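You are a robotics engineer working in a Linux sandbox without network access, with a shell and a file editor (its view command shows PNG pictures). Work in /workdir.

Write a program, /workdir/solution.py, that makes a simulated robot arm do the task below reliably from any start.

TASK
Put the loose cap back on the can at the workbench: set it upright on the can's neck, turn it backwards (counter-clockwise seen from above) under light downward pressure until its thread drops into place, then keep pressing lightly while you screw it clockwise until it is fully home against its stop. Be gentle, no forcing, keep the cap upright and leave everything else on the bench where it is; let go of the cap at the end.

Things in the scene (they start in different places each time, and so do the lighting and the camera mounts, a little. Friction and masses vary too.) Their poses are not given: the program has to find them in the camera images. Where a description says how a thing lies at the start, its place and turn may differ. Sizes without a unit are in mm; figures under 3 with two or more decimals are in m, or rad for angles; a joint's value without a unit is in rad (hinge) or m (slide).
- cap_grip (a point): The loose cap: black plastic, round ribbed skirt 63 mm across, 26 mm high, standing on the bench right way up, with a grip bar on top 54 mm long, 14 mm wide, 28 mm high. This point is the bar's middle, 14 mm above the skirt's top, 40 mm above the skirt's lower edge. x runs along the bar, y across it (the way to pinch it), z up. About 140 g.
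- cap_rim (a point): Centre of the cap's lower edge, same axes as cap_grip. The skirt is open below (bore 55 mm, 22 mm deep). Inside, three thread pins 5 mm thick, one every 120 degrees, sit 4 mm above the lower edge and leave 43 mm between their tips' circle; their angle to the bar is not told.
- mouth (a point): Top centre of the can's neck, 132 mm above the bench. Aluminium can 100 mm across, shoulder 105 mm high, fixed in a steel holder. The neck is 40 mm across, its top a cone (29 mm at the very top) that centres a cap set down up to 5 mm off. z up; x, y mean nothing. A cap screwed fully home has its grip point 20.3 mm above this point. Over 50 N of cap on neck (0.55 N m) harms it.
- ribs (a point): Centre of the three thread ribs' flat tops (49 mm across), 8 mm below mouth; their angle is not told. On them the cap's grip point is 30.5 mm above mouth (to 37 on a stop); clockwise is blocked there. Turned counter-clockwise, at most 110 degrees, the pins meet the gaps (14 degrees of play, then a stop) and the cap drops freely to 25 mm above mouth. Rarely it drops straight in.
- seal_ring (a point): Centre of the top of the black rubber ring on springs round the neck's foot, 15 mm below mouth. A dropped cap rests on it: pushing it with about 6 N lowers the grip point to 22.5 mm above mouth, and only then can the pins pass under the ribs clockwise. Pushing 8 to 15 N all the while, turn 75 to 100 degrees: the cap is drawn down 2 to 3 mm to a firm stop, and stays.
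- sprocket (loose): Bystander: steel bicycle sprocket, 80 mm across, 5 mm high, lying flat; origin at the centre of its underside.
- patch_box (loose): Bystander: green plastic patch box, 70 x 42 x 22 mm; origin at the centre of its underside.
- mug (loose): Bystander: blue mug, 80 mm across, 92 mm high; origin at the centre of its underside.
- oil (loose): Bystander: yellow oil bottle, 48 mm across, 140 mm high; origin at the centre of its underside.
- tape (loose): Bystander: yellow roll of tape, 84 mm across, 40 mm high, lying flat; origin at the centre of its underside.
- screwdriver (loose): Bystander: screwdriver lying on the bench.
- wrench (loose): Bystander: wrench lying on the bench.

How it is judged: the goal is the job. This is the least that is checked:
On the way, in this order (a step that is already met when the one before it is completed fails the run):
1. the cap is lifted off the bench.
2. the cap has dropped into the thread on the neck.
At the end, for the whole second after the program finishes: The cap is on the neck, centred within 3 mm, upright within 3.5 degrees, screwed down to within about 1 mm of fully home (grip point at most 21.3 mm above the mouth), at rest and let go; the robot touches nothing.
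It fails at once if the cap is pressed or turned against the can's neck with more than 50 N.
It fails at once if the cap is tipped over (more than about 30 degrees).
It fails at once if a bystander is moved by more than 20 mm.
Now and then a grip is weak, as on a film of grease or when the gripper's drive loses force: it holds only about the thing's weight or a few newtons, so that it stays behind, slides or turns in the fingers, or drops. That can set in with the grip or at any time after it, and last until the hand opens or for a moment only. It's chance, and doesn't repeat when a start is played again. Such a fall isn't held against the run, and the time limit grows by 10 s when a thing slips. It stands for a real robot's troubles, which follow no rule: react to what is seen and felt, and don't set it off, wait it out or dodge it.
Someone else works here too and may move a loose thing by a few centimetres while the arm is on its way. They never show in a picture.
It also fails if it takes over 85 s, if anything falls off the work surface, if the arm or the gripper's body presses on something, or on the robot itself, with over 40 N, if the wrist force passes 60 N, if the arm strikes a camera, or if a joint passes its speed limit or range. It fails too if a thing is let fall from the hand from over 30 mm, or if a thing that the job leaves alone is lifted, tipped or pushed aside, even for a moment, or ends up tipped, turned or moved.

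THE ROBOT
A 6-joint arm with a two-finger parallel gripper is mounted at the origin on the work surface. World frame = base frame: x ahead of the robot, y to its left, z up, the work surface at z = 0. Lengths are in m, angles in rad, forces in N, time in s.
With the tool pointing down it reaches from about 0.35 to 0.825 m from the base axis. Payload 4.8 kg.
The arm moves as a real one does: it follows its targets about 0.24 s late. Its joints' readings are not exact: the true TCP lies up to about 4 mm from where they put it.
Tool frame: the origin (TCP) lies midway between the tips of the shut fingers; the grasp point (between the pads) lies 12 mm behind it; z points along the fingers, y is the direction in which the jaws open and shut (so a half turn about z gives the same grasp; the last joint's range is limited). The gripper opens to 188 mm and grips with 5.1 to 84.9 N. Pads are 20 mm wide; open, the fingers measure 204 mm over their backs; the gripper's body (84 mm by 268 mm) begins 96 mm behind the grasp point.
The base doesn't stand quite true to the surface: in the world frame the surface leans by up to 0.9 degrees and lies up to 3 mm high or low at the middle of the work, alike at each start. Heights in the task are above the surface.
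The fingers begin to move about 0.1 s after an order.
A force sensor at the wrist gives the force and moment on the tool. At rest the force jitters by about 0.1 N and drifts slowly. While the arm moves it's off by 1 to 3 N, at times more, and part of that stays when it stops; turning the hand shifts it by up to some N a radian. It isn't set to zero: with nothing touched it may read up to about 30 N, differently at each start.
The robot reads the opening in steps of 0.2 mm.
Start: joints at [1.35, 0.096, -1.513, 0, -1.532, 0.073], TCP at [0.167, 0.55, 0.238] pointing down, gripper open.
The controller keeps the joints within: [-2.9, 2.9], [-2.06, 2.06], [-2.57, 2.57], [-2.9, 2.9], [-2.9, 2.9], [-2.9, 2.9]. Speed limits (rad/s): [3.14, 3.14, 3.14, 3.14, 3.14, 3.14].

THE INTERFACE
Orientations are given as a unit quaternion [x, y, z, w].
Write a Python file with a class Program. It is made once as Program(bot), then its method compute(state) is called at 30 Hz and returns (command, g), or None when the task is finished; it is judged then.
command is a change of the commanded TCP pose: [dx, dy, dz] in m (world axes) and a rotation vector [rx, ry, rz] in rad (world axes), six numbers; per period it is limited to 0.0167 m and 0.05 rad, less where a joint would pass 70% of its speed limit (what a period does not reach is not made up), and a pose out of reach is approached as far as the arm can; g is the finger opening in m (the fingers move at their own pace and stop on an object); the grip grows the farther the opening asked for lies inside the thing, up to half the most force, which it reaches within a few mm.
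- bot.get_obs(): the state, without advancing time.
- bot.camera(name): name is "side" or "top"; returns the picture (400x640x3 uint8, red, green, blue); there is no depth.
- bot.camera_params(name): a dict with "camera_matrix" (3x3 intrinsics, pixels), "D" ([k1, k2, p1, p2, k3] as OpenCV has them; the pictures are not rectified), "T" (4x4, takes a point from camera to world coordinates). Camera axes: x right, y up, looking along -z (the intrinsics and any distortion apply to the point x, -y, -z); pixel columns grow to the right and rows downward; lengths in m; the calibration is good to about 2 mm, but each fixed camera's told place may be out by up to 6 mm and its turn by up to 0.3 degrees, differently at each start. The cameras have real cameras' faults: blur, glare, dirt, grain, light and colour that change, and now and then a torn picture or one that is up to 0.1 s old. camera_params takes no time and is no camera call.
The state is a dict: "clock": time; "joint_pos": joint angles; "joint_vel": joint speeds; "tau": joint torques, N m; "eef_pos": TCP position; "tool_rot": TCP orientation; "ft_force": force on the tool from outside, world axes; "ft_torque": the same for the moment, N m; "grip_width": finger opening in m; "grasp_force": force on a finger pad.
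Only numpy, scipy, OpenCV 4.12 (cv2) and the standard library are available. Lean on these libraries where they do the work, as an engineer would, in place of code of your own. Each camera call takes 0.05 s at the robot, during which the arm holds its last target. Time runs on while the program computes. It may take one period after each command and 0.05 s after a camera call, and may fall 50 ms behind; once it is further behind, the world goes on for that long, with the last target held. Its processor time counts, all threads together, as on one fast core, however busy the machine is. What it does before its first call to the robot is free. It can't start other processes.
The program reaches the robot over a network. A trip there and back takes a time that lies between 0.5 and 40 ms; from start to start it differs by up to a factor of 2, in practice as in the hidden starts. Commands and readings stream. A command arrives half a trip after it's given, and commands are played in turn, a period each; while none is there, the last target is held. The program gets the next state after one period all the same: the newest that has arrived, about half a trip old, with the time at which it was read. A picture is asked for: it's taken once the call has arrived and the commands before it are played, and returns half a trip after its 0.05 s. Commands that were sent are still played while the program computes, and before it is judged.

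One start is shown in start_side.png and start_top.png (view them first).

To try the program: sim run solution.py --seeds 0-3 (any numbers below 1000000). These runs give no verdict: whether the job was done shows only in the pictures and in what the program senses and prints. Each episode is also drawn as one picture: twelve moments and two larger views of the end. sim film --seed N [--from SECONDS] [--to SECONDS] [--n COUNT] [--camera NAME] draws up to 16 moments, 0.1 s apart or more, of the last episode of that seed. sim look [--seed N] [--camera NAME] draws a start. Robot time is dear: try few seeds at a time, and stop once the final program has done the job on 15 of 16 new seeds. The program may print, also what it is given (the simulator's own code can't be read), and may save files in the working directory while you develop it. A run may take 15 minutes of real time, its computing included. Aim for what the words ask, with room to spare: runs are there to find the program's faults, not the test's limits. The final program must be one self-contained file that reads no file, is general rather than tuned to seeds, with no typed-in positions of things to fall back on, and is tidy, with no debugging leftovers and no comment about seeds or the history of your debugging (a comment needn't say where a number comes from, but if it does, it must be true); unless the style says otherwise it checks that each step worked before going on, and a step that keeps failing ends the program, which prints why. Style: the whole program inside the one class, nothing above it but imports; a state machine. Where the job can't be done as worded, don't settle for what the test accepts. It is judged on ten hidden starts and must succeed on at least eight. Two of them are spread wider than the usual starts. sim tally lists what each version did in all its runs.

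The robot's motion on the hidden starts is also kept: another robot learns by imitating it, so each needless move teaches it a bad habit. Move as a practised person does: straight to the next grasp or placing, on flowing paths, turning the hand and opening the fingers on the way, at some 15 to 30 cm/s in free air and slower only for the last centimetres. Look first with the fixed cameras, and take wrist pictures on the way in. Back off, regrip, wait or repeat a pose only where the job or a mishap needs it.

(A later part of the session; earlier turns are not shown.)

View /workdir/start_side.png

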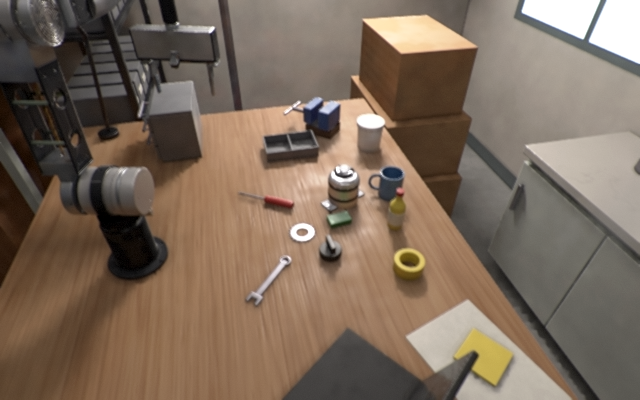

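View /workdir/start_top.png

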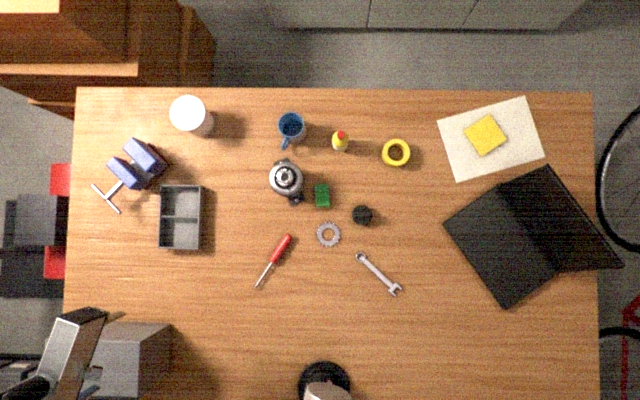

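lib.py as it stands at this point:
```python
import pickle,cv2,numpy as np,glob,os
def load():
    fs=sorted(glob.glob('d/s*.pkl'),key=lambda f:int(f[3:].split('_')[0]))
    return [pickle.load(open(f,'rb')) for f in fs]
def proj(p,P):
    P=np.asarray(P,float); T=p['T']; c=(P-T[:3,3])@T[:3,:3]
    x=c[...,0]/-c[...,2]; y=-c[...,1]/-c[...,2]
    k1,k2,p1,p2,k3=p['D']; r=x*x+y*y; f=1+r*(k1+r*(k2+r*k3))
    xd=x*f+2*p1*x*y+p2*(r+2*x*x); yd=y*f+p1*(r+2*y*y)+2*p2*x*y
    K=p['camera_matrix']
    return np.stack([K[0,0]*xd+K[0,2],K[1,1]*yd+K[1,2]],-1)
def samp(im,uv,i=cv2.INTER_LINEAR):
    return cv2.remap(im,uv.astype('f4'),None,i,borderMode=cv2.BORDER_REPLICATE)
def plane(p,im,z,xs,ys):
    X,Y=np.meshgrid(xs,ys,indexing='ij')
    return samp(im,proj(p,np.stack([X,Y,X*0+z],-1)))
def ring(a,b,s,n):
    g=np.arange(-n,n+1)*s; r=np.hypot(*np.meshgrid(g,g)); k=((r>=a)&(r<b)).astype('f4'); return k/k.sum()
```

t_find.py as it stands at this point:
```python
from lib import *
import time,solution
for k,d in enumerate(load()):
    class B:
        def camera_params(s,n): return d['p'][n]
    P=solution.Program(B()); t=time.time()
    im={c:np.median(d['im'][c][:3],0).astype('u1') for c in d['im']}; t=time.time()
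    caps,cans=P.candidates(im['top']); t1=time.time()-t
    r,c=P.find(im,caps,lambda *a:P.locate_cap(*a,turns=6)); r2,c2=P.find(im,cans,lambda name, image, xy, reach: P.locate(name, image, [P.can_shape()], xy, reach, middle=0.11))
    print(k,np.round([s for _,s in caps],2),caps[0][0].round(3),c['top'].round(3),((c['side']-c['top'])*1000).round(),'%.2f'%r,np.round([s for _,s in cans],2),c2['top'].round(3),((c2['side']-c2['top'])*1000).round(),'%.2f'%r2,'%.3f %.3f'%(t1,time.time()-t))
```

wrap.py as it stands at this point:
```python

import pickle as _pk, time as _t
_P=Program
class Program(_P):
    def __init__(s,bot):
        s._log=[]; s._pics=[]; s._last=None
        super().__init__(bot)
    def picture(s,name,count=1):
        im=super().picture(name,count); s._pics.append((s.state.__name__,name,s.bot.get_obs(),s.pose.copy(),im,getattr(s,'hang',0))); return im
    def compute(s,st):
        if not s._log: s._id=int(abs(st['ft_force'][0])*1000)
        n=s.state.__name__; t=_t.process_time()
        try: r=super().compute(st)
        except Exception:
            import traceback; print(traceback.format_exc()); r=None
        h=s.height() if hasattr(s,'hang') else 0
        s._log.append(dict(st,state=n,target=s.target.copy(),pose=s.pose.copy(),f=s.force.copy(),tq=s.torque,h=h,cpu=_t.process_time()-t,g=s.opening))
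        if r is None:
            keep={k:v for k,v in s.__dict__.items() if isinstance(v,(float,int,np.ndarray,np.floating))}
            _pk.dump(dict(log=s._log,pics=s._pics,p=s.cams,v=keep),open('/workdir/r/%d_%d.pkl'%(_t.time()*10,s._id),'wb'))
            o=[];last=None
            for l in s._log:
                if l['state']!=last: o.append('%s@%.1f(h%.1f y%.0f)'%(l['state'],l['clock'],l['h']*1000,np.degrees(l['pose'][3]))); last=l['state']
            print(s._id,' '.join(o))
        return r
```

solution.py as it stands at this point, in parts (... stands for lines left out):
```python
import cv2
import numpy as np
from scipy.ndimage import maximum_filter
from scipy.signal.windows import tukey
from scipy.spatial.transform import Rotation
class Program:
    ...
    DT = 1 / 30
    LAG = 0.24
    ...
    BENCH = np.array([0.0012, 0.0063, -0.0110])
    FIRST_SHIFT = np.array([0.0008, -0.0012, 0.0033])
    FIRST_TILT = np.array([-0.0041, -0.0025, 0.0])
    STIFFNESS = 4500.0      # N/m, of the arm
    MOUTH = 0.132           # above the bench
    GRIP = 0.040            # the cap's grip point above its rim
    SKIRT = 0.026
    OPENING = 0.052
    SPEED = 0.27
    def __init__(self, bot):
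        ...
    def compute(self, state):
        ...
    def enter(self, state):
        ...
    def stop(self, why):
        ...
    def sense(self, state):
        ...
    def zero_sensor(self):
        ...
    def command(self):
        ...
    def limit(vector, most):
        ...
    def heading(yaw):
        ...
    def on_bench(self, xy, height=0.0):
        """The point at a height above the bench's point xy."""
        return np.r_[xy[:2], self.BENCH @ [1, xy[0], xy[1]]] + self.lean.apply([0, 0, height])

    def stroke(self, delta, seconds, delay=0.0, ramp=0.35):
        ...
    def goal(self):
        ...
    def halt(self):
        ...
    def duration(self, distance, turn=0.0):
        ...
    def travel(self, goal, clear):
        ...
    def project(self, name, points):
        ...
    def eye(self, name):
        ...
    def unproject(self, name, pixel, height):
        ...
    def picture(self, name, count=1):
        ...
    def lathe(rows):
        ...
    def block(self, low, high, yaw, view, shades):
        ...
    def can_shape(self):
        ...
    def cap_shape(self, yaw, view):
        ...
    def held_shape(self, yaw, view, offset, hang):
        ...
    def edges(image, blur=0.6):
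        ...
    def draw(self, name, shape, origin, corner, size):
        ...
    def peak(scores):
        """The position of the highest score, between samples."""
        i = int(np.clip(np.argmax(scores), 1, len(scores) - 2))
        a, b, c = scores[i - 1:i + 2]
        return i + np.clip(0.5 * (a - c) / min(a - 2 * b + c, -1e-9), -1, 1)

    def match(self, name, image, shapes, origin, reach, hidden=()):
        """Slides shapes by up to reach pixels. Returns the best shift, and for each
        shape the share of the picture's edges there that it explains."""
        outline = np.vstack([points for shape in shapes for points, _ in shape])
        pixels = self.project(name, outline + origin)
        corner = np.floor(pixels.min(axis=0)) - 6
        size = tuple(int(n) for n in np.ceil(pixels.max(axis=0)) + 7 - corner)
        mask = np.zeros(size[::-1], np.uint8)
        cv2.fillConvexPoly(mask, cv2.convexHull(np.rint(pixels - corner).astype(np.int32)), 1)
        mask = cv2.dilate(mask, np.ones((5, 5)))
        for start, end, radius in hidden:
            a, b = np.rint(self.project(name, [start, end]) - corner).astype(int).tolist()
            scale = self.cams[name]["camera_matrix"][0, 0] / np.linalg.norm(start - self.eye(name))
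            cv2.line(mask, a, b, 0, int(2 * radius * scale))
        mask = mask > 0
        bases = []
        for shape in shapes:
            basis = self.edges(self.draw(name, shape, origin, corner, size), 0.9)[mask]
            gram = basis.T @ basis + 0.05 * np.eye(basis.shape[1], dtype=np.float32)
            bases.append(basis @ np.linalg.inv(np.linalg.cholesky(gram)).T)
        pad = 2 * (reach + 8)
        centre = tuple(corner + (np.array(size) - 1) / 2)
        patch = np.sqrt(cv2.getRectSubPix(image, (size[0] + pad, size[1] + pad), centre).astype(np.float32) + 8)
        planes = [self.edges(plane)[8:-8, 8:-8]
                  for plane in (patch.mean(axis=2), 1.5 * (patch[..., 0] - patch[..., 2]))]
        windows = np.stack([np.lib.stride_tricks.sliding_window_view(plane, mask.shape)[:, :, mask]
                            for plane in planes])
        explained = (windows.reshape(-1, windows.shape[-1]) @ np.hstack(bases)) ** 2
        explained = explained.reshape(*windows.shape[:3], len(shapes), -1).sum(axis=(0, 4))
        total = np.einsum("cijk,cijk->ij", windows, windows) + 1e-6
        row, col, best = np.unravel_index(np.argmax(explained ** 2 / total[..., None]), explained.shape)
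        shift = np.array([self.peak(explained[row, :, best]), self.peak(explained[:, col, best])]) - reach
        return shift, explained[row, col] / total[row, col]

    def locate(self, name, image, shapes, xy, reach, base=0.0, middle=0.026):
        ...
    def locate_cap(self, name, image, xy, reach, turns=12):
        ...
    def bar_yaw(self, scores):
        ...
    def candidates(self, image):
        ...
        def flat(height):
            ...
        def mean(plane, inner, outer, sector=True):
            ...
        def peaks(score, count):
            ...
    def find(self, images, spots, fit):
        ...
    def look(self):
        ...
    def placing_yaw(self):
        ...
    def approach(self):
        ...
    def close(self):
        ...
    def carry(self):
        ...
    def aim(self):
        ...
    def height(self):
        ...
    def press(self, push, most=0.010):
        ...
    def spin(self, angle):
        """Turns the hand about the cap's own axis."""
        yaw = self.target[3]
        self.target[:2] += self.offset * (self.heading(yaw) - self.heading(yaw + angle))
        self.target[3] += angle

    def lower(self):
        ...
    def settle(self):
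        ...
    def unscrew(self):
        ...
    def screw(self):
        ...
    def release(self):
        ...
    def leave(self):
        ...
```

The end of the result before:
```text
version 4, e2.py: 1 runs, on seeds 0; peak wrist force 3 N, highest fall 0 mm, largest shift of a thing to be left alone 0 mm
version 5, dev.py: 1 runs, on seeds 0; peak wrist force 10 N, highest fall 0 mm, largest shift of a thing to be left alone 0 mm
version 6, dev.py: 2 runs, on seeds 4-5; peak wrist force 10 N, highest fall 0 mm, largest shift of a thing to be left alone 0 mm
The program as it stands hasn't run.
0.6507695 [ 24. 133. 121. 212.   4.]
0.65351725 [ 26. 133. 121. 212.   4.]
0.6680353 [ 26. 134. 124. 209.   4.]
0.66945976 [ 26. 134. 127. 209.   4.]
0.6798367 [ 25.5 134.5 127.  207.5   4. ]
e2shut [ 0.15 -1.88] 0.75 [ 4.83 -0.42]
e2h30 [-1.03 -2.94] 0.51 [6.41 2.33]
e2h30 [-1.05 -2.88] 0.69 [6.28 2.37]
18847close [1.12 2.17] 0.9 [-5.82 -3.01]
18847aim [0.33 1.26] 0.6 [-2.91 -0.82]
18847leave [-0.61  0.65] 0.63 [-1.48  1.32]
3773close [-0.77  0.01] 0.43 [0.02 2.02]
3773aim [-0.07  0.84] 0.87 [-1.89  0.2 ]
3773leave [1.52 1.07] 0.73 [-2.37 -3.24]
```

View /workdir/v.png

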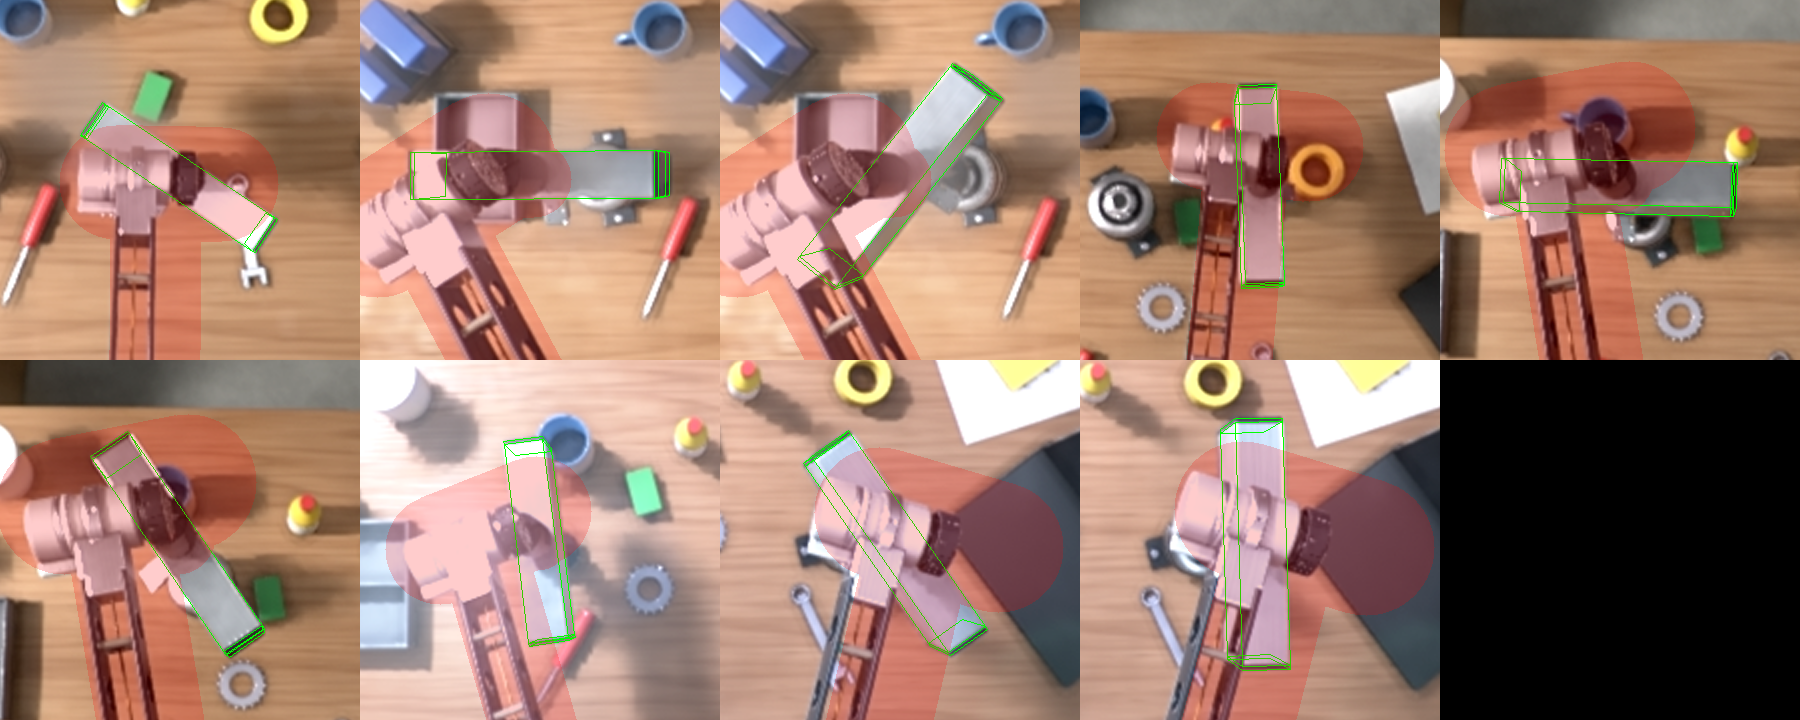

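```bash
cd /workdir; cat > solution.py <<'E'
import cv2
import numpy as np
from scipy.ndimage import maximum_filter
from scipy.signal.windows import tukey
from scipy.spatial.transform import Rotation


class Program:
    """Puts the cap back on the can. A state machine: each state is a method, run once a period.

    look -> approach -> close -> carry -> lower -> settle <-> unscrew
                                                   settle -> load -> screw -> release -> leave
    After a mishap: withdraw (and look again), or let_go -> feel -> regrip on the neck.

    A pose is (x, y, z, yaw) of the TCP as the arm reads it; yaw is the direction
    of the tool's x axis, which lies along the bar of a held cap.
    """

    DT = 1 / 30
    LAG = 0.24
    # The robot's calibration: the bench plane z = BENCH . (1, x, y), measured by touch,
    # and how far the controller's first target lies from the first reading.
    BENCH = np.array([0.0012, 0.0063, -0.0110])
    FIRST_SHIFT = np.array([0.0008, -0.0012, 0.0033])
    FIRST_TILT = np.array([-0.0041, -0.0025, 0.0])

    MOUTH = 0.132        # above the bench
    GRIP = 0.040         # the cap's grip point above its rim
    SKIRT = 0.026        # the skirt's top above the rim
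    TIP = 0.0275         # the fingertips above the rim when gripping
    CLEAR = 0.165        # above everything in the way
    DROPPED = 0.027      # grip point above the mouth: below this the pins are in the gaps
    TOO_HIGH = 0.0395    # and above this the cap does not sit over the neck
    OPENING = 0.052
    SPEED = 0.27
    WRIST_RANGE = 2.75
    TRIES = 4

    def __init__(self, bot):
        cv2.setNumThreads(1)
        self.bot = bot
        self.normal = np.array([-self.BENCH[1], -self.BENCH[2], 1.0])
        self.lean = Rotation.align_vectors([self.normal], [[0, 0, 1]])[0]
        self.cams = {name: bot.camera_params(name) for name in ("top", "side")}
        self.target = None
        self.plan = np.zeros((0, 4))
        self.opening = 0.188
        self.forces, self.torques = [], []
        self.tare = np.zeros(3)
        self.weak_ticks = 0
        self.can_top = None
        self.failures = {}
        self.enter(self.look)

    def compute(self, state):
        self.sense(state)
        self.ticks += 1
        self.state()
        if self.state is None:
            return None
        if len(self.plan):
            self.target = self.target + self.plan[0]
            self.plan = self.plan[1:]
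        self.lagged += (self.target - self.lagged) * self.DT / self.LAG
        return self.command(), self.opening

    def enter(self, state):
        self.state, self.ticks = state, 0

    def retry(self, why, state):
        """Counts a failure and goes on in a state, or ends the program if it keeps failing."""
        self.failures[why] = self.failures.get(why, 0) + 1
        if self.failures[why] >= self.TRIES:
            print(f"Giving up: {why}, {self.TRIES} times.")
            state = None
        else:
            print(f"{self.clock:.1f} s: {why}; trying again.")
        self.enter(state)

    # ---------------------------------------------------------------- states

    def look(self):
        """Finds the can and the cap in both cameras and sets off for the cap."""
        images = {name: self.picture(name, 3) for name in self.cams}
        caps, cans = self.candidates(images["top"])
        if self.can_top is None:
            can = self.find(images, cans, self.locate_can)
            if can is None:
                return self.retry("the can is not to be seen", self.look)
            self.can_top = self.locate_can("top", images["top"], can["top"], 2)[0]
            self.can = self.can_top.copy()
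        cap = self.find(images, caps, self.locate_cap)
        if cap is None:
            return self.look_on_neck(images)
        fits = {name: self.locate_cap(name, images[name], cap[name], 2, 18) for name in cap}
        self.cap_top = fits["top"][0]
        self.cap_side, self.cap_score = None, 0.0
        self.cap = self.cap_top.copy()
        if "side" in fits:
            self.cap_side, self.cap_score = fits["side"][0], fits["side"][1].max()
            self.cap += 0.4 * (self.cap_side - self.cap_top)
        self.bar = self.bar_yaw(sum(scores for _, scores in fits.values()))
        self.head_for_cap()

    def approach(self):
        """Comes down round the bar, checking on the way that the cap is still there."""
        above = self.pose[2] - self.on_bench(self.cap)[2]
        away = np.linalg.norm(self.pose[:2] - self.cap)
        if self.checks == 2 and away < 0.2 or self.checks == 1 and away < 0.05 and above < 0.125:
            self.checks -= 1
            self.check_cap()
        elif above > 0.07:
            self.zero_sensor()
        elif self.force[2] > 7 and above > self.TIP + 0.004:
            self.halt()
            self.retry("the fingers came down on something", self.withdraw)
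        elif not len(self.plan) and (above < self.TIP + 0.003 or self.speed < 0.002):
            self.opening = 0.0
            self.enter(self.close)

    def close(self):
        """Grips the bar; meanwhile the top camera shows where the hand stands over the cap."""
        if self.ticks == 4:
            error = self.hand_error()
            self.camera_error = self.cap_top - self.cap if error is None else error
        elif self.ticks > 4 and self.firm():
            self.hang = self.pose[2] - self.on_bench(self.pose)[2]
            along = self.heading(self.pose[3])
            self.offset = (self.cap_top - self.camera_error - self.pose[:2]) @ along
            self.can = self.can_top - self.camera_error
            self.head_for_can()
        elif self.ticks > 24:
            self.opening = self.OPENING
            self.retry("no firm grip on the bar", self.reopen)

    def reopen(self):
        """Opens the hand and goes for the cap again, from high enough to see it."""
        if self.width > 0.04 and self.ticks > 6:
            if not len(self.plan) and self.pose[2] < 0.1 and self.target[2] < 0.1:
                self.stroke([0, 0, 0.12 - self.target[2], 0], 0.7)
            elif not len(self.plan) and self.pose[2] > 0.095:
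                self.head_for_cap(self.target[2], checks=1)

    def withdraw(self):
        """Takes the arm out of the cameras' way."""
        if self.ticks == 1:
            self.opening = self.OPENING
            self.travel(self.home, self.home[2])
        elif not len(self.plan) and self.speed < 0.1:
            self.enter(self.look)

    def carry(self):
        """Takes the cap over the neck; as the hand slows there, the top camera corrects the aim."""
        if self.width < 0.008:
            return self.lose_cap()
        if np.linalg.norm(self.pose[:2] - self.goal()[:2]) < 0.004 and self.speed < 0.04:
            self.zero_sensor()
            error = self.hand_error()
            if error is not None and np.linalg.norm(error - self.camera_error) < 0.012:
                move = 0.8 * (self.camera_error - error)
                self.can = self.can + move
                self.stroke([*move, 0, 0], 0.3)
            self.enter(self.lower)

    def lower(self):
        """Sets the cap down until it touches."""
        if self.width < 0.008:
            self.lose_cap()
        elif self.force[2] > 3.0 or self.height() < 0.029:
            self.plan = np.zeros((0, 4))
            self.back_from, self.gap_yaw = self.pose[3], None
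            self.enter(self.settle)
        elif self.speed < 0.013 or not len(self.plan):
            self.target[2] -= 0.011 * self.DT

    def settle(self):
        """Lets the cap sink as far as it will under light pressure."""
        if self.troubled():
            return
        self.press(5.0 if self.height() > 0.029 else 9.0)
        if self.height() < self.DROPPED:
            if self.gap_yaw is None:
                self.gap_yaw = self.pose[3]
            self.enter(self.load)
        elif self.ticks > 5 and self.force[2] > 3.5 and self.speed < 0.003:
            self.level = self.height()
            if self.level > self.TOO_HIGH:
                self.retry("the cap sits too high", self.let_go)
            else:
                self.enter(self.unscrew)
        elif self.ticks > 150:
            self.retry("the cap does not come to rest", self.let_go)

    def unscrew(self):
        """Turns backwards under light pressure until the cap gives way downwards."""
        if self.troubled():
            return
        self.press(5.0)
        self.spin(min(0.12 * self.ticks, 0.62) * self.DT)
        if self.force[2] < 2.0 or self.height() < self.level - 0.001:
            self.stop_turning(0.03)
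            self.enter(self.settle)
        elif self.torque < -0.42:
            self.stop_turning(-0.02)
            self.retry("the cap is blocked backwards", self.let_go)
        elif self.pose[3] - self.back_from > 2.3 or self.joints[5] < -self.WRIST_RANGE:
            self.stop_turning(0.0)
            self.back_from = self.pose[3]
            self.retry("the thread does not drop in", self.let_go)

    def load(self):
        """Presses the dropped cap on to the seal."""
        if self.troubled():
            return
        self.press(11.5)
        if self.force[2] > 8.0:
            self.enter(self.screw)
        elif self.ticks > 120:
            self.retry("the seal does not push back", self.let_go)

    def screw(self):
        """Turns clockwise under pressure, slower near the end, until the torque jumps."""
        if self.troubled():
            return
        self.press(11.5)
        ahead, turned = self.gap_yaw - self.target[3], self.gap_yaw - self.pose[3]
        rate = np.interp(ahead, [0.1, 0.35, 0.95, 1.2], [0.45, 0.75, 0.75, 0.28])
        self.spin(-min(0.12 * self.ticks, rate) * self.DT)
        running = min(self.torques[-12:]) if self.ticks > 24 else 0.3
        if self.torque > min(max(running, 0.2) + 0.17, 0.62):
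            self.stop_turning(0.0)
            if turned > 1.0 and self.height() < 0.0245:
                self.enter(self.release)
            else:
                self.retry("the cap stops short of home", self.back_off)
        elif turned > 2.2:
            self.stop_turning(0.0)
            self.gap_yaw = None
            self.retry("the cap meets no stop", self.let_go)
        elif self.joints[5] > self.WRIST_RANGE:
            self.stop_turning(0.0)
            self.retry("the wrist is at its end", self.let_go)

    def back_off(self):
        """Turns a blocked cap back a little, then lets it find its own seat."""
        if self.ticks < 12 and self.torque > -0.35:
            self.spin(0.3 * self.DT)
        elif self.ticks > 18:
            self.enter(self.let_go)

    def release(self):
        """Takes the pressure off and opens the hand."""
        if self.ticks == 1:
            self.stroke([0, 0, self.pose[2] + 0.005 - self.target[2], 0], 0.1)
        elif self.ticks == 6:
            self.opening = self.OPENING
        elif self.ticks > 6 and self.width > 0.02:
            self.stroke([0, 0, 0.07, 0], 0.7)
            self.enter(self.leave)
        elif self.ticks > 60:
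            self.retry("the hand does not open", self.release)

    def leave(self):
        if not len(self.plan) and self.speed < 0.05:
            print("The cap is screwed home.")
            self.enter(None)

    def let_go(self):
        """Frees the cap on the neck, where it levels itself; turns the hand half round if need be."""
        if self.ticks == 1:
            self.halt()
            self.target[2] += 0.003
            self.opening = 0.04
        elif self.width > 0.034:
            if self.joints[5] < -2.0 and self.gap_yaw is None or self.joints[5] > 2.4:
                turn = np.pi * np.sign(self.joints[5])
                self.back_from += turn
                self.gap_yaw = None if self.gap_yaw is None else self.gap_yaw + turn
                above_bar = self.on_bench(self.can, self.MOUTH + 0.066)[2]
                self.travel(np.r_[self.can, above_bar - 0.025, self.target[3] + turn], above_bar, lead=0.0)
            self.enter(self.feel)

    def feel(self):
        """Brings the open fingers down on the skirt, which tells how high the cap is."""
        if len(self.plan):
            self.zero_sensor()
        elif self.force[2] > 4.0 and self.ticks > 4:
            self.target[2] = max(self.target[2], self.pose[2] - 0.001)
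            self.opening = 0.0
            self.enter(self.regrip)
        elif self.pose[2] < self.on_bench(self.can, self.MOUTH + 0.001)[2]:
            self.retry("the cap is not on the neck", self.withdraw)
        else:
            self.target[2] -= 0.01 * self.DT

    def regrip(self):
        if self.ticks > 4 and self.firm():
            self.hang = self.SKIRT
            self.offset = (self.can - self.pose[:2]) @ self.heading(self.pose[3])
            self.enter(self.settle)
        elif self.ticks > 24 and self.width < 0.008:
            self.retry("the cap is not on the neck", self.withdraw)
        elif self.ticks > 24:
            self.retry("no firm grip on the neck", self.let_go)

    # ---------------------------------------------------------------- steps that states share

    def head_for_cap(self, clear=CLEAR, checks=2):
        yaws = self.bar + np.pi * np.arange(-2, 3)
        yaws = yaws[np.abs(np.arctan2(self.cap[1], self.cap[0]) - yaws) < self.WRIST_RANGE]
        here = 0.8 if np.linalg.norm(self.pose[:2] - self.cap) > 0.25 else 3.0
        yaw = min(yaws, key=lambda yaw: here * abs(yaw - self.goal()[3]) + abs(yaw - self.placing_yaw(yaw)))
        self.travel(np.r_[self.on_bench(self.cap, self.TIP + 0.028), yaw], clear)
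        self.stroke([0, 0, -0.028, 0], 0.85, len(self.plan) * self.DT - 0.45)
        self.opening, self.checks = self.OPENING, checks
        self.enter(self.approach)

    def check_cap(self):
        """Follows the cap in the side camera if it is no longer where it was."""
        if self.cap_side is None:
            return
        image = self.picture("side")
        place, scores = self.locate_cap("side", image, self.cap_side, 3, yaws=[self.bar])
        if scores[0] > 0.72 * self.cap_score and np.linalg.norm(place - self.cap_side) < 0.005:
            return
        if self.checks == 0:
            self.halt()
        else:
            self.plan[:, 2] = 0.0
        image = self.picture("side", 3 if self.checks == 0 else 1)
        place = self.search_cap(image, self.cap_side)
        place, scores = self.locate_cap("side", image, place, 2, 18)
        if scores.max() > 0.7 * self.cap_score:
            move = place - self.cap_side
            self.cap_side, self.cap_top, self.cap = place, self.cap_top + move, self.cap + move
            self.bar, self.cap_score = self.bar_yaw(scores), scores.max()
            print(f"{self.clock:.1f} s: the cap has moved by {1000 * np.linalg.norm(move):.0f} mm.")
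        elif self.checks == 0:
            return self.retry("the cap is gone from its place", self.withdraw)
        self.plan = np.zeros((0, 4))
        self.head_for_cap(min(self.CLEAR, self.target[2]), self.checks)

    def placing_yaw(self, yaw):
        """The nearest turn of the hand over the can that leaves the wrist room both ways."""
        bearing = np.arctan2(self.can[1], self.can[0])
        return np.clip(yaw, bearing - 0.7, bearing + 0.4)

    def head_for_can(self):
        yaw = self.placing_yaw(self.pose[3])
        goal = np.r_[self.on_bench(self.can, self.CLEAR + self.hang), yaw]
        goal[:2] -= self.offset * self.heading(yaw)
        self.travel(goal, goal[2])
        self.stroke([0, 0, self.MOUTH + 0.005 - self.CLEAR, 0], 1.1, len(self.plan) * self.DT - 0.3)
        self.enter(self.carry)

    def lose_cap(self):
        self.halt()
        self.opening = self.OPENING
        near = np.linalg.norm(self.pose[:2] - self.cap) < 0.012 and self.pose[2] < 0.1
        self.retry("the cap slipped out of the fingers", self.reopen if near else self.withdraw)

    def look_on_neck(self, images):
        """A cap that is not on the bench may have fallen on to the neck."""
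        base = self.MOUTH - 0.01
        fits = [self.locate_cap(name, images[name], self.can_top, 5, 18, base) for name in self.cams]
        scores = sum(scores for _, scores in fits) / 2
        if scores.max() < 0.35 or np.linalg.norm(fits[0][0] - self.can_top) > 0.008:
            return self.retry("the cap is not to be seen", self.look)
        bearing = np.arctan2(self.can[1], self.can[0])
        yaw = bearing + (self.bar_yaw(scores) - bearing + 2.0) % np.pi - 2.0
        self.travel(np.r_[self.on_bench(self.can, self.MOUTH + 0.04), yaw], self.home[2])
        self.opening, self.back_from, self.gap_yaw = self.OPENING, yaw, None
        self.enter(self.feel)

    def firm(self):
        return self.pinch > 25 and 0.012 < self.width < 0.0155

    def troubled(self):
        """Leaves the present state on the neck if the grip fails or the cap jams."""
        if self.weak_ticks > 4:
            self.retry("the grip has gone weak", self.let_go)
        elif np.linalg.norm(self.force) > 28:
            self.retry("the cap jams on the neck", self.let_go)
        else:
            return False
        return True

    def height(self):
        """The held cap's grip point above the mouth."""
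        return self.pose[2] - self.hang + self.GRIP - self.on_bench(self.can, self.MOUTH)[2]

    def press(self, push):
        """Pushes down and gives way sideways, allowing for the moves that are still under way."""
        coming = 2500.0 * (self.lagged - self.target)[:3]
        sideways = self.force[:2] - self.limit(self.force[:2], 2.0) + coming[:2]
        self.target[:2] += self.limit(0.0016 * sideways, 0.008) * self.DT
        down = self.force[2] + coming[2]
        excess = down - np.clip(down, push, push + 3.0)
        self.target[2] += np.clip(0.003 * excess, -0.012, 0.012) * self.DT

    def spin(self, angle):
        """Turns the hand about the cap's own axis."""
        yaw = self.target[3]
        self.target[:2] += self.offset * (self.heading(yaw) - self.heading(yaw + angle))
        self.target[3] += angle

    def stop_turning(self, beyond):
        self.spin(self.pose[3] + beyond - self.target[3])

    # ---------------------------------------------------------------- sensing and moving

    def sense(self, state):
        self.joints = np.asarray(state["joint_pos"])
        pose = self.pose_of(state)
        if self.target is None:
            self.target = pose + np.r_[self.FIRST_SHIFT, 0]
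            self.home, self.lagged = self.target.copy(), self.target.copy()
            self.sent = (self.target[:3].copy(),
                         Rotation.from_rotvec(self.FIRST_TILT) * Rotation.from_quat(state["tool_rot"]))
            self.speed = 0.0
        elif state["clock"] > self.clock:
            self.speed = np.linalg.norm(pose[:3] - self.pose[:3]) / (state["clock"] - self.clock)
        self.pose, self.clock = pose, state["clock"]
        self.width, self.pinch = state["grip_width"], state["grasp_force"]
        self.weak_ticks = 0 if self.firm() else self.weak_ticks + 1
        self.forces = self.forces[-5:] + [np.asarray(state["ft_force"])]
        self.force = np.mean(self.forces[-2:], axis=0) - self.tare
        # The last joint's torque (clockwise, with its own friction) does not drift as the hand turns.
        self.torque = state["tau"][5]
        self.torques = self.torques[-30:] + [self.torque]

    @staticmethod
    def pose_of(state):
        x_axis = Rotation.from_quat(state["tool_rot"]).apply([1, 0, 0])
        yaw = np.arctan2(x_axis[1], x_axis[0])
        turns = round((state["joint_pos"][0] - state["joint_pos"][5] - yaw) / (2 * np.pi))
        return np.r_[state["eef_pos"], yaw + 2 * np.pi * turns]

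    def zero_sensor(self):
        self.tare = np.median(self.forces, axis=0)

    def command(self):
        """The step from the pose last sent to the target, the tool square to the bench."""
        position, rot = self.sent
        wanted = self.lean * Rotation.from_euler("xz", [np.pi, self.target[3]])
        step = self.limit(self.target[:3] - position, 0.0165)
        turn = self.limit((wanted * rot.inv()).as_rotvec(), 0.049)
        self.sent = position + step, Rotation.from_rotvec(turn) * rot
        return np.r_[step, turn]

    @staticmethod
    def limit(vector, most):
        return vector * min(1.0, most / max(np.linalg.norm(vector), 1e-12))

    @staticmethod
    def heading(yaw):
        return np.array([np.cos(yaw), np.sin(yaw)])

    def on_bench(self, xy, height=0.0):
        """The point at a height above the bench's point xy."""
        return np.r_[xy[:2], self.BENCH @ [1, xy[0], xy[1]]] + height * self.normal

    def stroke(self, delta, seconds, delay=0.0, bow=(0, 0)):
        """Adds a smooth move to the plan, bowed out sideways; moves that overlap in time blend."""
        first, count = round(max(delay, 0) / self.DT), max(round(seconds / self.DT), 1)
        speed = tukey(count + 2, min(1.0, 0.7 / seconds))[1:-1]
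        share = np.r_[0, np.cumsum(speed)] / speed.sum()
        path = np.outer(share, delta) + np.outer(4 * share * (1 - share), [*bow, 0, 0])
        missing = max(first + count - len(self.plan), 0)
        self.plan = np.vstack([self.plan, np.zeros((missing, 4))])
        self.plan[first:first + count] += np.diff(path, axis=0)

    def goal(self):
        return self.target + self.plan.sum(axis=0)

    def halt(self):
        self.plan = np.zeros((0, 4))
        self.target = self.pose.copy()

    def duration(self, distance, turn=0.0):
        return max(abs(distance) / self.SPEED, abs(turn) / 1.1, 0.1) + 0.35

    def travel(self, goal, clear, lead=0.55):
        """Plans one arch to a pose: to the height clear, across, and down; lead rounds its corners."""
        start = self.goal()
        x, y, z, yaw = goal - start
        rise, sink = max(clear - start[2], 0.0), min(clear - start[2], 0.0)
        delay = 0.0
        if rise > 0:
            self.stroke([0, 0, rise, 0], self.duration(rise))
            delay = max(self.duration(rise) - lead, 0.0)
        across = self.duration(np.hypot(x, y), yaw)
        self.stroke([x, y, sink, yaw], across, delay, self.bow(start[:2], goal[:2]))
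        down = z - rise - sink
        if abs(down) > 1e-6:
            self.stroke([0, 0, down, 0], self.duration(down) + 0.15, delay + across - 0.8 * lead)

    @staticmethod
    def bow(start, end):
        """How far a straight way must bend outwards to stay clear of the arm's inner limit."""
        share = np.linspace(0.1, 0.9, 17)[:, None]
        least = min(0.41, np.linalg.norm(start), np.linalg.norm(end))
        lacking = least - np.linalg.norm(start + share * (end - start), axis=1, keepdims=True)
        middle = (start + end) / 2
        return max(np.max(lacking / (4 * share * (1 - share))), 0.0) * middle / np.linalg.norm(middle)

    # ---------------------------------------------------------------- cameras

    def picture(self, name, count=1):
        """One picture, or the median of three, which drops grain and torn pictures."""
        if count == 1:
            return self.bot.camera(name)
        a, b, c = [self.bot.camera(name) for _ in range(3)]
        return np.maximum(np.minimum(a, b), np.minimum(np.maximum(a, b), c))

    def eye(self, name):
        return self.cams[name]["T"][:3, 3]

    def project(self, name, points):
        cam = self.cams[name]
        local = (np.asarray(points) - self.eye(name)) @ cam["T"][:3, :3] * [1, -1, -1]
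        x, y = local[..., 0] / local[..., 2], local[..., 1] / local[..., 2]
        k1, k2, p1, p2, k3 = cam["D"]
        r2 = x * x + y * y
        radial = 1 + r2 * (k1 + r2 * (k2 + r2 * k3))
        u = x * radial + 2 * p1 * x * y + p2 * (r2 + 2 * x * x)
        v = y * radial + 2 * p2 * x * y + p1 * (r2 + 2 * y * y)
        k = cam["camera_matrix"]
        return np.stack([k[0, 0] * u + k[0, 2], k[1, 1] * v + k[1, 2]], axis=-1)

    def shifted(self, name, point, pixels):
        """How far (x, y) a point must move along the bench to shift by some pixels."""
        along = np.array([[1, 0, self.BENCH[1]], [0, 1, self.BENCH[2]]])
        slope = (self.project(name, point + 1e-4 * along) - self.project(name, point)).T / 1e-4
        return np.linalg.solve(slope, pixels)

    def overhead(self, name, image, x, y, height):
        """The picture laid on a grid at a height above the bench."""
        z = self.BENCH[0] + self.BENCH[1] * x + self.BENCH[2] * y + height
        pixels = self.project(name, np.dstack([x, y, z])).astype(np.float32)
        return cv2.remap(image, pixels, None, cv2.INTER_LINEAR).astype(np.float32)

    def candidates(self, image):
        """Likely places of the cap (a dark, grey disc) and the can (a dark ring) in the top picture."""
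        step = 0.004
        x, y = np.meshgrid(np.arange(0.25, 0.88, step), np.arange(-0.52, 0.52, step), indexing="ij")
        reachable = (np.hypot(x, y) > 0.33) & (np.hypot(x, y) < 0.83) & (np.abs(y) < 0.48)
        u, v = np.meshgrid(*[np.arange(-12, 13) * step] * 2)

        def mean(plane, inner, outer, sector=True):
            kernel = ((np.hypot(u, v) >= inner) & (np.hypot(u, v) < outer) & sector).astype(np.float32)
            return cv2.filter2D(plane, -1, kernel / kernel.sum())

        def peaks(score, count):
            rows, cols = np.nonzero((score == maximum_filter(score, 13)) & reachable)
            order = np.argsort(-score[rows, cols])[:count]
            return [(np.array([x[i, j], y[i, j]]), score[i, j]) for i, j in zip(rows[order], cols[order])]

        quarters = [(u * a >= 0) & (v * b >= 0) for a in (-1, 1) for b in (-1, 1)]
        red, _, blue = cv2.split(np.log(self.overhead("top", image, x, y, self.SKIRT) + 10))
        wood = 2 * red - blue
        around = np.sort([mean(wood, 0.036, 0.046, q) for q in quarters], axis=0)[:2].mean(axis=0)
        inside = np.max([mean(wood, 0, 0.027, q) for q in quarters], axis=0)
        tint = np.maximum(np.abs(mean(red - blue, 0, 0.034)) - 0.15, 0)
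        grey = np.log(self.overhead("top", image, x, y, 0.117).mean(axis=2) + 10)
        ring = np.minimum(mean(grey, 0.008, 0.02), mean(grey, 0.034, 0.044)) - mean(grey, 0.024, 0.031)
        return peaks(around - inside - 3 * tint, 4), peaks(ring, 3)

    def find(self, images, spots, locate):
        """Where each camera sees a thing, at the spot that fits best; None if none fits."""
        best, found = 0.0, None
        for xy, contrast in spots:
            if contrast < max(0.5 * spots[0][1], 0.1):
                break
            top, top_scores = locate("top", images["top"], xy, 4)
            side, side_scores = locate("side", images["side"], top, 6)
            places = {"top": top}
            if side_scores.max() > 0.4 and np.linalg.norm(side - top) < 0.025:
                places["side"] = side
            rating = top_scores.max() + max(side_scores.max() * ("side" in places), 0.3) + 0.5 * contrast
            if top_scores.max() > 0.4 and rating > max(best, 1.1):
                best, found = rating, places
        return found

    def search_cap(self, image, near):
        """Where in the side picture a cap stands within some centimetres of a place."""
        x, y = np.meshgrid(*[centre + np.arange(-0.15, 0.15, 0.004) for centre in near], indexing="ij")
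        red, _, blue = cv2.split(np.log(self.overhead("side", image, x, y, 0.015) + 10))
        wood = 2 * red - blue
        score = cv2.GaussianBlur(wood, (0, 0), 9) - cv2.GaussianBlur(wood, (0, 0), 4)
        rows, cols = np.nonzero((score == maximum_filter(score, 9)) & (np.hypot(x - near[0], y - near[1]) < 0.09))
        spots = [near] + [np.array([x[i, j], y[i, j]])
                          for i, j in sorted(zip(rows, cols), key=lambda cell: -score[cell])[:3]]
        fits = [self.locate_cap("side", image, xy, 6) for xy in spots]
        return max(fits, key=lambda fit: fit[1].max())[0]

    def locate_can(self, name, image, xy, reach):
        shape = self.lathe([(50, 18, 50, 27, 0), (50.5, 27, 50.5, 37, 1), (50, 37, 50, 70, 0),
                            (50.5, 70, 50.5, 80, 1), (50, 80, 50, 94, 2), (50, 94, 44, 95, 3),
                            (44, 95, 32, 109, 4), (32, 109, 32, 117, 5), (26, 120, 26, 124, 6),
                            (20, 124, 14.5, 132, 7), (10.5, 132, 10.5, 132, 8)])
        shift, scores = self.match(name, image, [shape], self.on_bench(xy), reach)
        return xy + self.shifted(name, self.on_bench(xy, 0.11), shift), scores

    def locate_cap(self, name, image, xy, reach, turns=6, base=0.0, yaws=None):
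        """The cap's place near xy, and a score for each of some turns of its bar."""
        origin = self.on_bench(xy, base)
        skirt = self.lathe([(31.5, 0, 31.5, 26, 0), (31.5, 26, 31.5, 26, 1)])
        shapes = []
        for yaw in np.arange(turns) * np.pi / turns if yaws is None else yaws:
            whole, face, top = self.block((-27, 27), (-7, 7), (26, 54), yaw, self.eye(name) - origin)
            shapes.append(skirt + [(whole, 2), (face, 3), (top, 4)])
        shift, scores = self.match(name, image, shapes, origin, reach)
        return xy + self.shifted(name, self.on_bench(xy, base + self.SKIRT), shift), scores

    def bar_yaw(self, scores):
        best = int(np.argmax(scores))
        return (best - 1 + self.peak(np.roll(scores, 1 - best)[:3])) * np.pi / len(scores)

    def hand_error(self):
        """How far (x, y) from its reading the top camera sees the hand; None if it cannot tell."""
        image = self.picture("top")
        state = self.bot.get_obs()
        tcp, yaw = np.asarray(state["eef_pos"]), self.pose_of(state)[3]
        middle = tcp + 0.19 * self.normal
        view = self.eye("top") - middle
        near = 1 if view[:2] @ self.heading(yaw + np.pi / 2) > 0 else -1
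        far_end, body, near_end = [self.block((-25.5, 25.5), sorted(near * np.array(span)), (127, 208), yaw, view)
                                   for span in ((-134.5, -130.5), (-130.5, 130.5), (130.5, 134.5))]
        shape = [(far_end[0], 0), (body[0], 1), (body[2], 2), (near_end[0], 3), (near_end[1], 4)]
        shape = [(self.lean.apply(points), shade) for points, shade in shape]
        # The wrist and the forearm hide part of the gripper's body.
        bearing, pitch = state["joint_pos"][0], np.pi / 2 + state["joint_pos"][4]
        left = np.r_[self.heading(bearing + np.pi / 2), 0]
        back = np.r_[-np.cos(pitch) * self.heading(bearing), np.sin(pitch)]
        wrist = tcp + 0.35 * self.normal
        hidden = [(middle, wrist, 0.033), (wrist - 0.005 * left, wrist + 0.07 * left, 0.048),
                  (wrist + 0.045 * left, wrist + 0.045 * left + 0.3 * back, 0.034)]
        shift, scores = self.match("top", image, [shape], tcp, 7, hidden)
        if scores[0] < 0.3 or np.abs(shift).max() > 6.5:
            return None
        return self.shifted("top", middle, shift)

    # A shape is a list of convex pieces, back to front: (corner points, index of its shade).

    @staticmethod
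    def lathe(rows):
        """Stacked cones from rows of (radius, height, radius, height, shade), in mm."""
        angle = np.linspace(0, 2 * np.pi, 24, endpoint=False)
        unit = np.c_[np.cos(angle), np.sin(angle), np.ones(24)] / 1000
        return [(np.vstack([unit * [r0, r0, z0], unit * [r1, r1, z1]]), shade)
                for r0, z0, r1, z1, shade in rows]

    def block(self, xs, ys, zs, yaw, view):
        """The corners of a box (mm) turned by yaw: all, those of the y face in view, the top ones."""
        c, s = self.heading(yaw)
        corners = np.array([[c * x - s * y, s * x + c * y, z] for x in xs for y in ys for z in zs]) / 1000
        face = [2, 3, 6, 7] if view[1] * c - view[0] * s > 0 else [0, 1, 4, 5]
        return corners, corners[face], corners[1::2]

    def draw(self, name, shape, origin, corner, size):
        """How much of each pixel in a window each shade of a shape covers."""
        fine = np.zeros((size[1] * 4, size[0] * 4), np.uint8)
        pixels = self.project(name, np.vstack([points for points, _ in shape]) + origin)
        pixels = np.rint(((pixels - corner + 0.5) * 4 - 0.5) * 16).astype(np.int32)
        for points, shade in shape:
            cv2.fillConvexPoly(fine, cv2.convexHull(pixels[:len(points)]), shade + 1, cv2.LINE_8, 4)
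            pixels = pixels[len(points):]
        layers = [cv2.resize(cv2.compare(fine, shade + 1, cv2.CMP_EQ), size, interpolation=cv2.INTER_AREA)
                  for shade in range(max(shade for _, shade in shape) + 1)]
        return np.dstack(layers).astype(np.float32) / 255

    def match(self, name, image, shapes, origin, reach, hidden=()):
        """Slides shapes over the picture by up to reach pixels, fitting their shades to its edges.

        Returns the best shift and, for each shape, the share of the edges that it explains there.
        hidden lists rods (end, end, radius) that stand in front.
        """
        pixels = self.project(name, np.vstack([points for shape in shapes for points, _ in shape]) + origin)
        corner = np.floor(pixels.min(axis=0)) - 6
        size = tuple(int(n) for n in np.ceil(pixels.max(axis=0)) + 7 - corner)
        mask = np.zeros(size[::-1], np.uint8)
        cv2.fillConvexPoly(mask, cv2.convexHull(np.rint(pixels - corner).astype(np.int32)), 1)
        mask = cv2.dilate(mask, np.ones((5, 5)))
        for start, end, radius in hidden:
            a, b = np.rint(self.project(name, [start, end]) - corner).astype(int).tolist()
            scale = self.cams[name]["camera_matrix"][0, 0] / np.linalg.norm(start - self.eye(name))
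            cv2.line(mask, a, b, 0, int(2 * radius * scale))
        mask = mask > 0
        bases = []
        for shape in shapes:
            basis = self.edges(self.draw(name, shape, origin, corner, size), 0.9)[mask]
            gram = basis.T @ basis + 0.05 * np.eye(basis.shape[1], dtype=np.float32)
            bases.append(basis @ np.linalg.inv(np.linalg.cholesky(gram)).T)
        pad = 2 * (reach + 8)
        patch = cv2.getRectSubPix(image, (size[0] + pad, size[1] + pad), tuple(corner + (np.array(size) - 1) / 2))
        patch = np.sqrt(patch.astype(np.float32) + 8)
        planes = [self.edges(plane, 0.6)[8:-8, 8:-8]
                  for plane in (patch.mean(axis=2), 1.5 * (patch[..., 0] - patch[..., 2]))]
        windows = np.stack([np.lib.stride_tricks.sliding_window_view(plane, mask.shape)[:, :, mask]
                            for plane in planes])
        explained = ((windows @ np.hstack(bases)) ** 2).reshape(*windows.shape[:3], len(shapes), -1).sum(axis=(0, 4))
        total = np.einsum("cijk,cijk->ij", windows, windows) + 1e-6
        steps = np.arange(-reach, reach + 1)
        nearness = np.exp(-np.add.outer(steps ** 2, steps ** 2) / 200)
        rating = explained ** 2 * (nearness / total)[..., None]
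        row, col, best = np.unravel_index(np.argmax(rating), rating.shape)
        rows, cols = (slice(max(i - 2, 0), i + 3) for i in (row, col))
        shift = [cols.start + self.peak(explained[row, cols, best]), rows.start + self.peak(explained[rows, col, best])]
        return np.array(shift) - reach, explained[row, col] / total[row, col]

    @staticmethod
    def edges(image, blur):
        return cv2.GaussianBlur(image, (0, 0), blur) - cv2.GaussianBlur(image, (0, 0), 3.0)

    @staticmethod
    def peak(scores):
        """The position of the highest score, between samples."""
        i = int(np.clip(np.argmax(scores), 1, len(scores) - 2))
        a, b, c = scores[i - 1:i + 2]
        return i + np.clip(0.5 * (a - c) / min(a - 2 * b + c, -1e-9), -1, 1)
E
python3 - <<'E'
s=open('/workdir/wrap.py').read()
s=s.replace("    def compute(s,st):","""    def hand_error(s):
        e=super().hand_error(); s._he.append((s.state.__name__,s.pose.copy(),e)); print('hand',s.state.__name__,None if e is None else (e*1000).round(1),round(s._sc,2),'yaw %.0f'%np.degrees(s.pose[3])); return e
    def match(s,*a,**k):
        r=super().match(*a,**k); s._sc=float(r[1].max()); return r
    def compute(s,st):""").replace("s._last=None","s._he=[]").replace("v=keep)","v=keep,he=s._he)").replace("print(s._id,' '.join(o))","print(s._id,' '.join(o),'a=%.1f'%(1000*getattr(s,'offset',0)))")
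open('/workdir/wrap.py','w').write(s)
E
cat > t_find.py <<'E'
from lib import *
import time,solution
np.set_printoptions(suppress=True,linewidth=200)
for k,d in enumerate(load()):
    class B:
        def camera_params(s,n): return d['p'][n]
    P=solution.Program(B()); t=time.time()
    im={c:np.median(d['im'][c][:3],0).astype('u1') for c in d['im']}; t=time.time()
    caps,cans=P.candidates(im['top']); t1=time.time()-t
    c=P.find(im,caps,P.locate_cap); c2=P.find(im,cans,P.locate_can); t2=time.time()-t
    o=[]
    for xy,s in caps[:3]:
        a,b=P.locate_cap('top',im['top'],xy,4); o.append('%.2f/%.2f/%.2f'%(s,b.max(),P.locate_cap('side',im['side'],a,6)[1].max()))
    ok=sum(np.linalg.norm(P.search_cap(im['side'],c['side']+.045*P.heading(a))-c['side'])<.006 for a in range(6))
    print(k,o,c['top'].round(3),((c['side']-c['top'])*1000).round(),np.round([s for _,s in cans],2),c2['top'].round(3),((c2['side']-c2['top'])*1000).round(),'%.3f %.3f'%(t1,t2),ok)
E
export OMP_NUM_THREADS=1 OPENBLAS_NUM_THREADS=1; python3 t_find.py
```

```text
0 ['1.19/0.75/0.61', '0.66/0.27/0.52', '0.15/0.39/0.40'] [ 0.475 -0.058] [-7. -6.] [0.24 0.2  0.17] [0.495 0.255] [-7. -0.] 0.266 0.415 6
1 ['1.07/0.81/0.55', '0.69/0.25/0.42', '0.40/0.29/0.17'] [0.45  0.328] [  5. -20.] [0.49 0.14 0.13] [ 0.582 -0.261] [  3. -18.] 0.263 0.356 0
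2 ['1.04/0.70/0.67', '0.95/0.29/0.40', '0.30/0.28/0.42'] [ 0.653 -0.112] [ 1. -4.] [0.64 0.18 0.16] [0.637 0.082] [ 0. -1.] 0.272 0.367 6
3 ['0.88/0.71/0.66', '0.44/0.17/0.33', '0.42/0.23/0.54'] [0.571 0.164] [-1.  1.] [0.58 0.19 0.17] [ 0.489 -0.2  ] [-0. -1.] 0.213 0.283 6
4 ['1.13/0.69/0.75', '0.72/0.30/0.60', '0.44/0.20/0.32'] [0.47 0.15] [-1. -6.] [0.61 0.19 0.19] [ 0.543 -0.25 ] [ 1. -0.] 0.212 0.283 6
5 ['1.09/0.60/0.70', '0.90/0.28/0.53', '0.35/0.21/0.34'] [0.659 0.2  ] [-2.  2.] [0.78 0.18 0.18] [ 0.406 -0.261] [-2.  2.] 0.212 0.282 6
6 ['0.97/0.46/0.55', '0.92/0.32/0.60', '0.49/0.19/0.23'] [0.549 0.323] [-3.  1.] [0.76 0.26 0.24] [ 0.539 -0.25 ] [-2.  3.] 0.208 0.302 5
7 ['1.15/0.61/0.61', '0.82/0.21/0.56', '0.31/0.23/0.31'] [ 0.524 -0.11 ] [4. 3.] [0.64 0.25 0.16] [0.42  0.216] [5. 6.] 0.207 0.279 6
8 ['1.11/0.73/0.64', '0.94/0.33/0.58', '0.23/0.19/0.31'] [ 0.564 -0.256] [ -3. -10.] [0.56 0.35 0.17] [0.523 0.263] [-2. -8.] 0.205 0.293 6
9 ['0.92/0.58/0.76', '0.60/0.28/0.30', '0.34/0.22/0.26'] [0.605 0.11 ] [-12.  -2.] [0.55 0.15 0.15] [ 0.63  -0.094] [-12.  -2.] 0.223 0.292 6
10 ['0.51/0.34/0.54', '0.50/0.53/0.65', '0.30/0.18/0.31'] [0.466 0.319] [6. 7.] [0.38 0.1  0.08] [ 0.492 -0.191] [8. 2.] 0.216 0.310 6
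11 ['1.28/0.75/0.63', '0.78/0.24/0.47', '0.52/0.26/0.43'] [ 0.57  -0.322] [-1.  2.] [0.55 0.29 0.16] [0.65  0.271] [-2. 13.] 0.230 0.327 6
12 ['1.04/0.64/0.68', '0.80/0.26/0.57', '0.36/0.39/0.32'] [0.563 0.254] [-11.  -1.] [0.74 0.26 0.25] [ 0.618 -0.268] [-5. -1.] 0.218 0.295 6
13 ['0.86/0.23/0.57', '0.75/0.62/0.75', '0.45/0.19/0.26'] [0.549 0.179] [-9. -4.] [0.68 0.18 0.14] [ 0.534 -0.213] [-8. -3.] 0.215 0.322 6
14 ['1.28/0.70/0.62', '0.90/0.28/0.52', '0.25/0.41/0.31'] [ 0.525 -0.113] [-3. -7.] [0.57 0.3  0.28] [0.644 0.248] [-2. -8.] 0.221 0.320 6
15 ['0.76/0.28/0.59', '0.75/0.63/0.69', '0.46/0.23/0.25'] [0.613 0.222] [ -2. -13.] [0.55 0.19 0.17] [ 0.633 -0.194] [ -1. -10.] 0.227 0.335 6
16 ['1.03/0.58/0.68', '0.82/0.32/0.58', '0.24/0.32/0.35'] [0.513 0.073] [ 4. -0.] [0.7  0.27 0.17] [ 0.603 -0.244] [5. 0.] 0.213 0.293 6
17 ['1.16/0.74/0.69', '0.72/0.25/0.48', '0.41/0.24/0.40'] [ 0.529 -0.184] [ 3. -9.] [0.65 0.24 0.19] [0.566 0.237] [ 1. -7.] 0.225 0.295 6
18 ['0.99/0.70/0.51', '0.70/0.29/0.60', '0.20/0.18/0.24'] [0.421 0.102] [-2.  8.] [0.55 0.16 0.14] [ 0.648 -0.215] [-1.  1.] 0.210 0.279 5
19 ['1.20/0.66/0.70', '0.87/0.30/0.54', '0.33/0.23/0.27'] [0.437 0.14 ] [-5. -5.] [0.77 0.22 0.19] [ 0.437 -0.103] [-4. -4.] 0.218 0.289 6
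```

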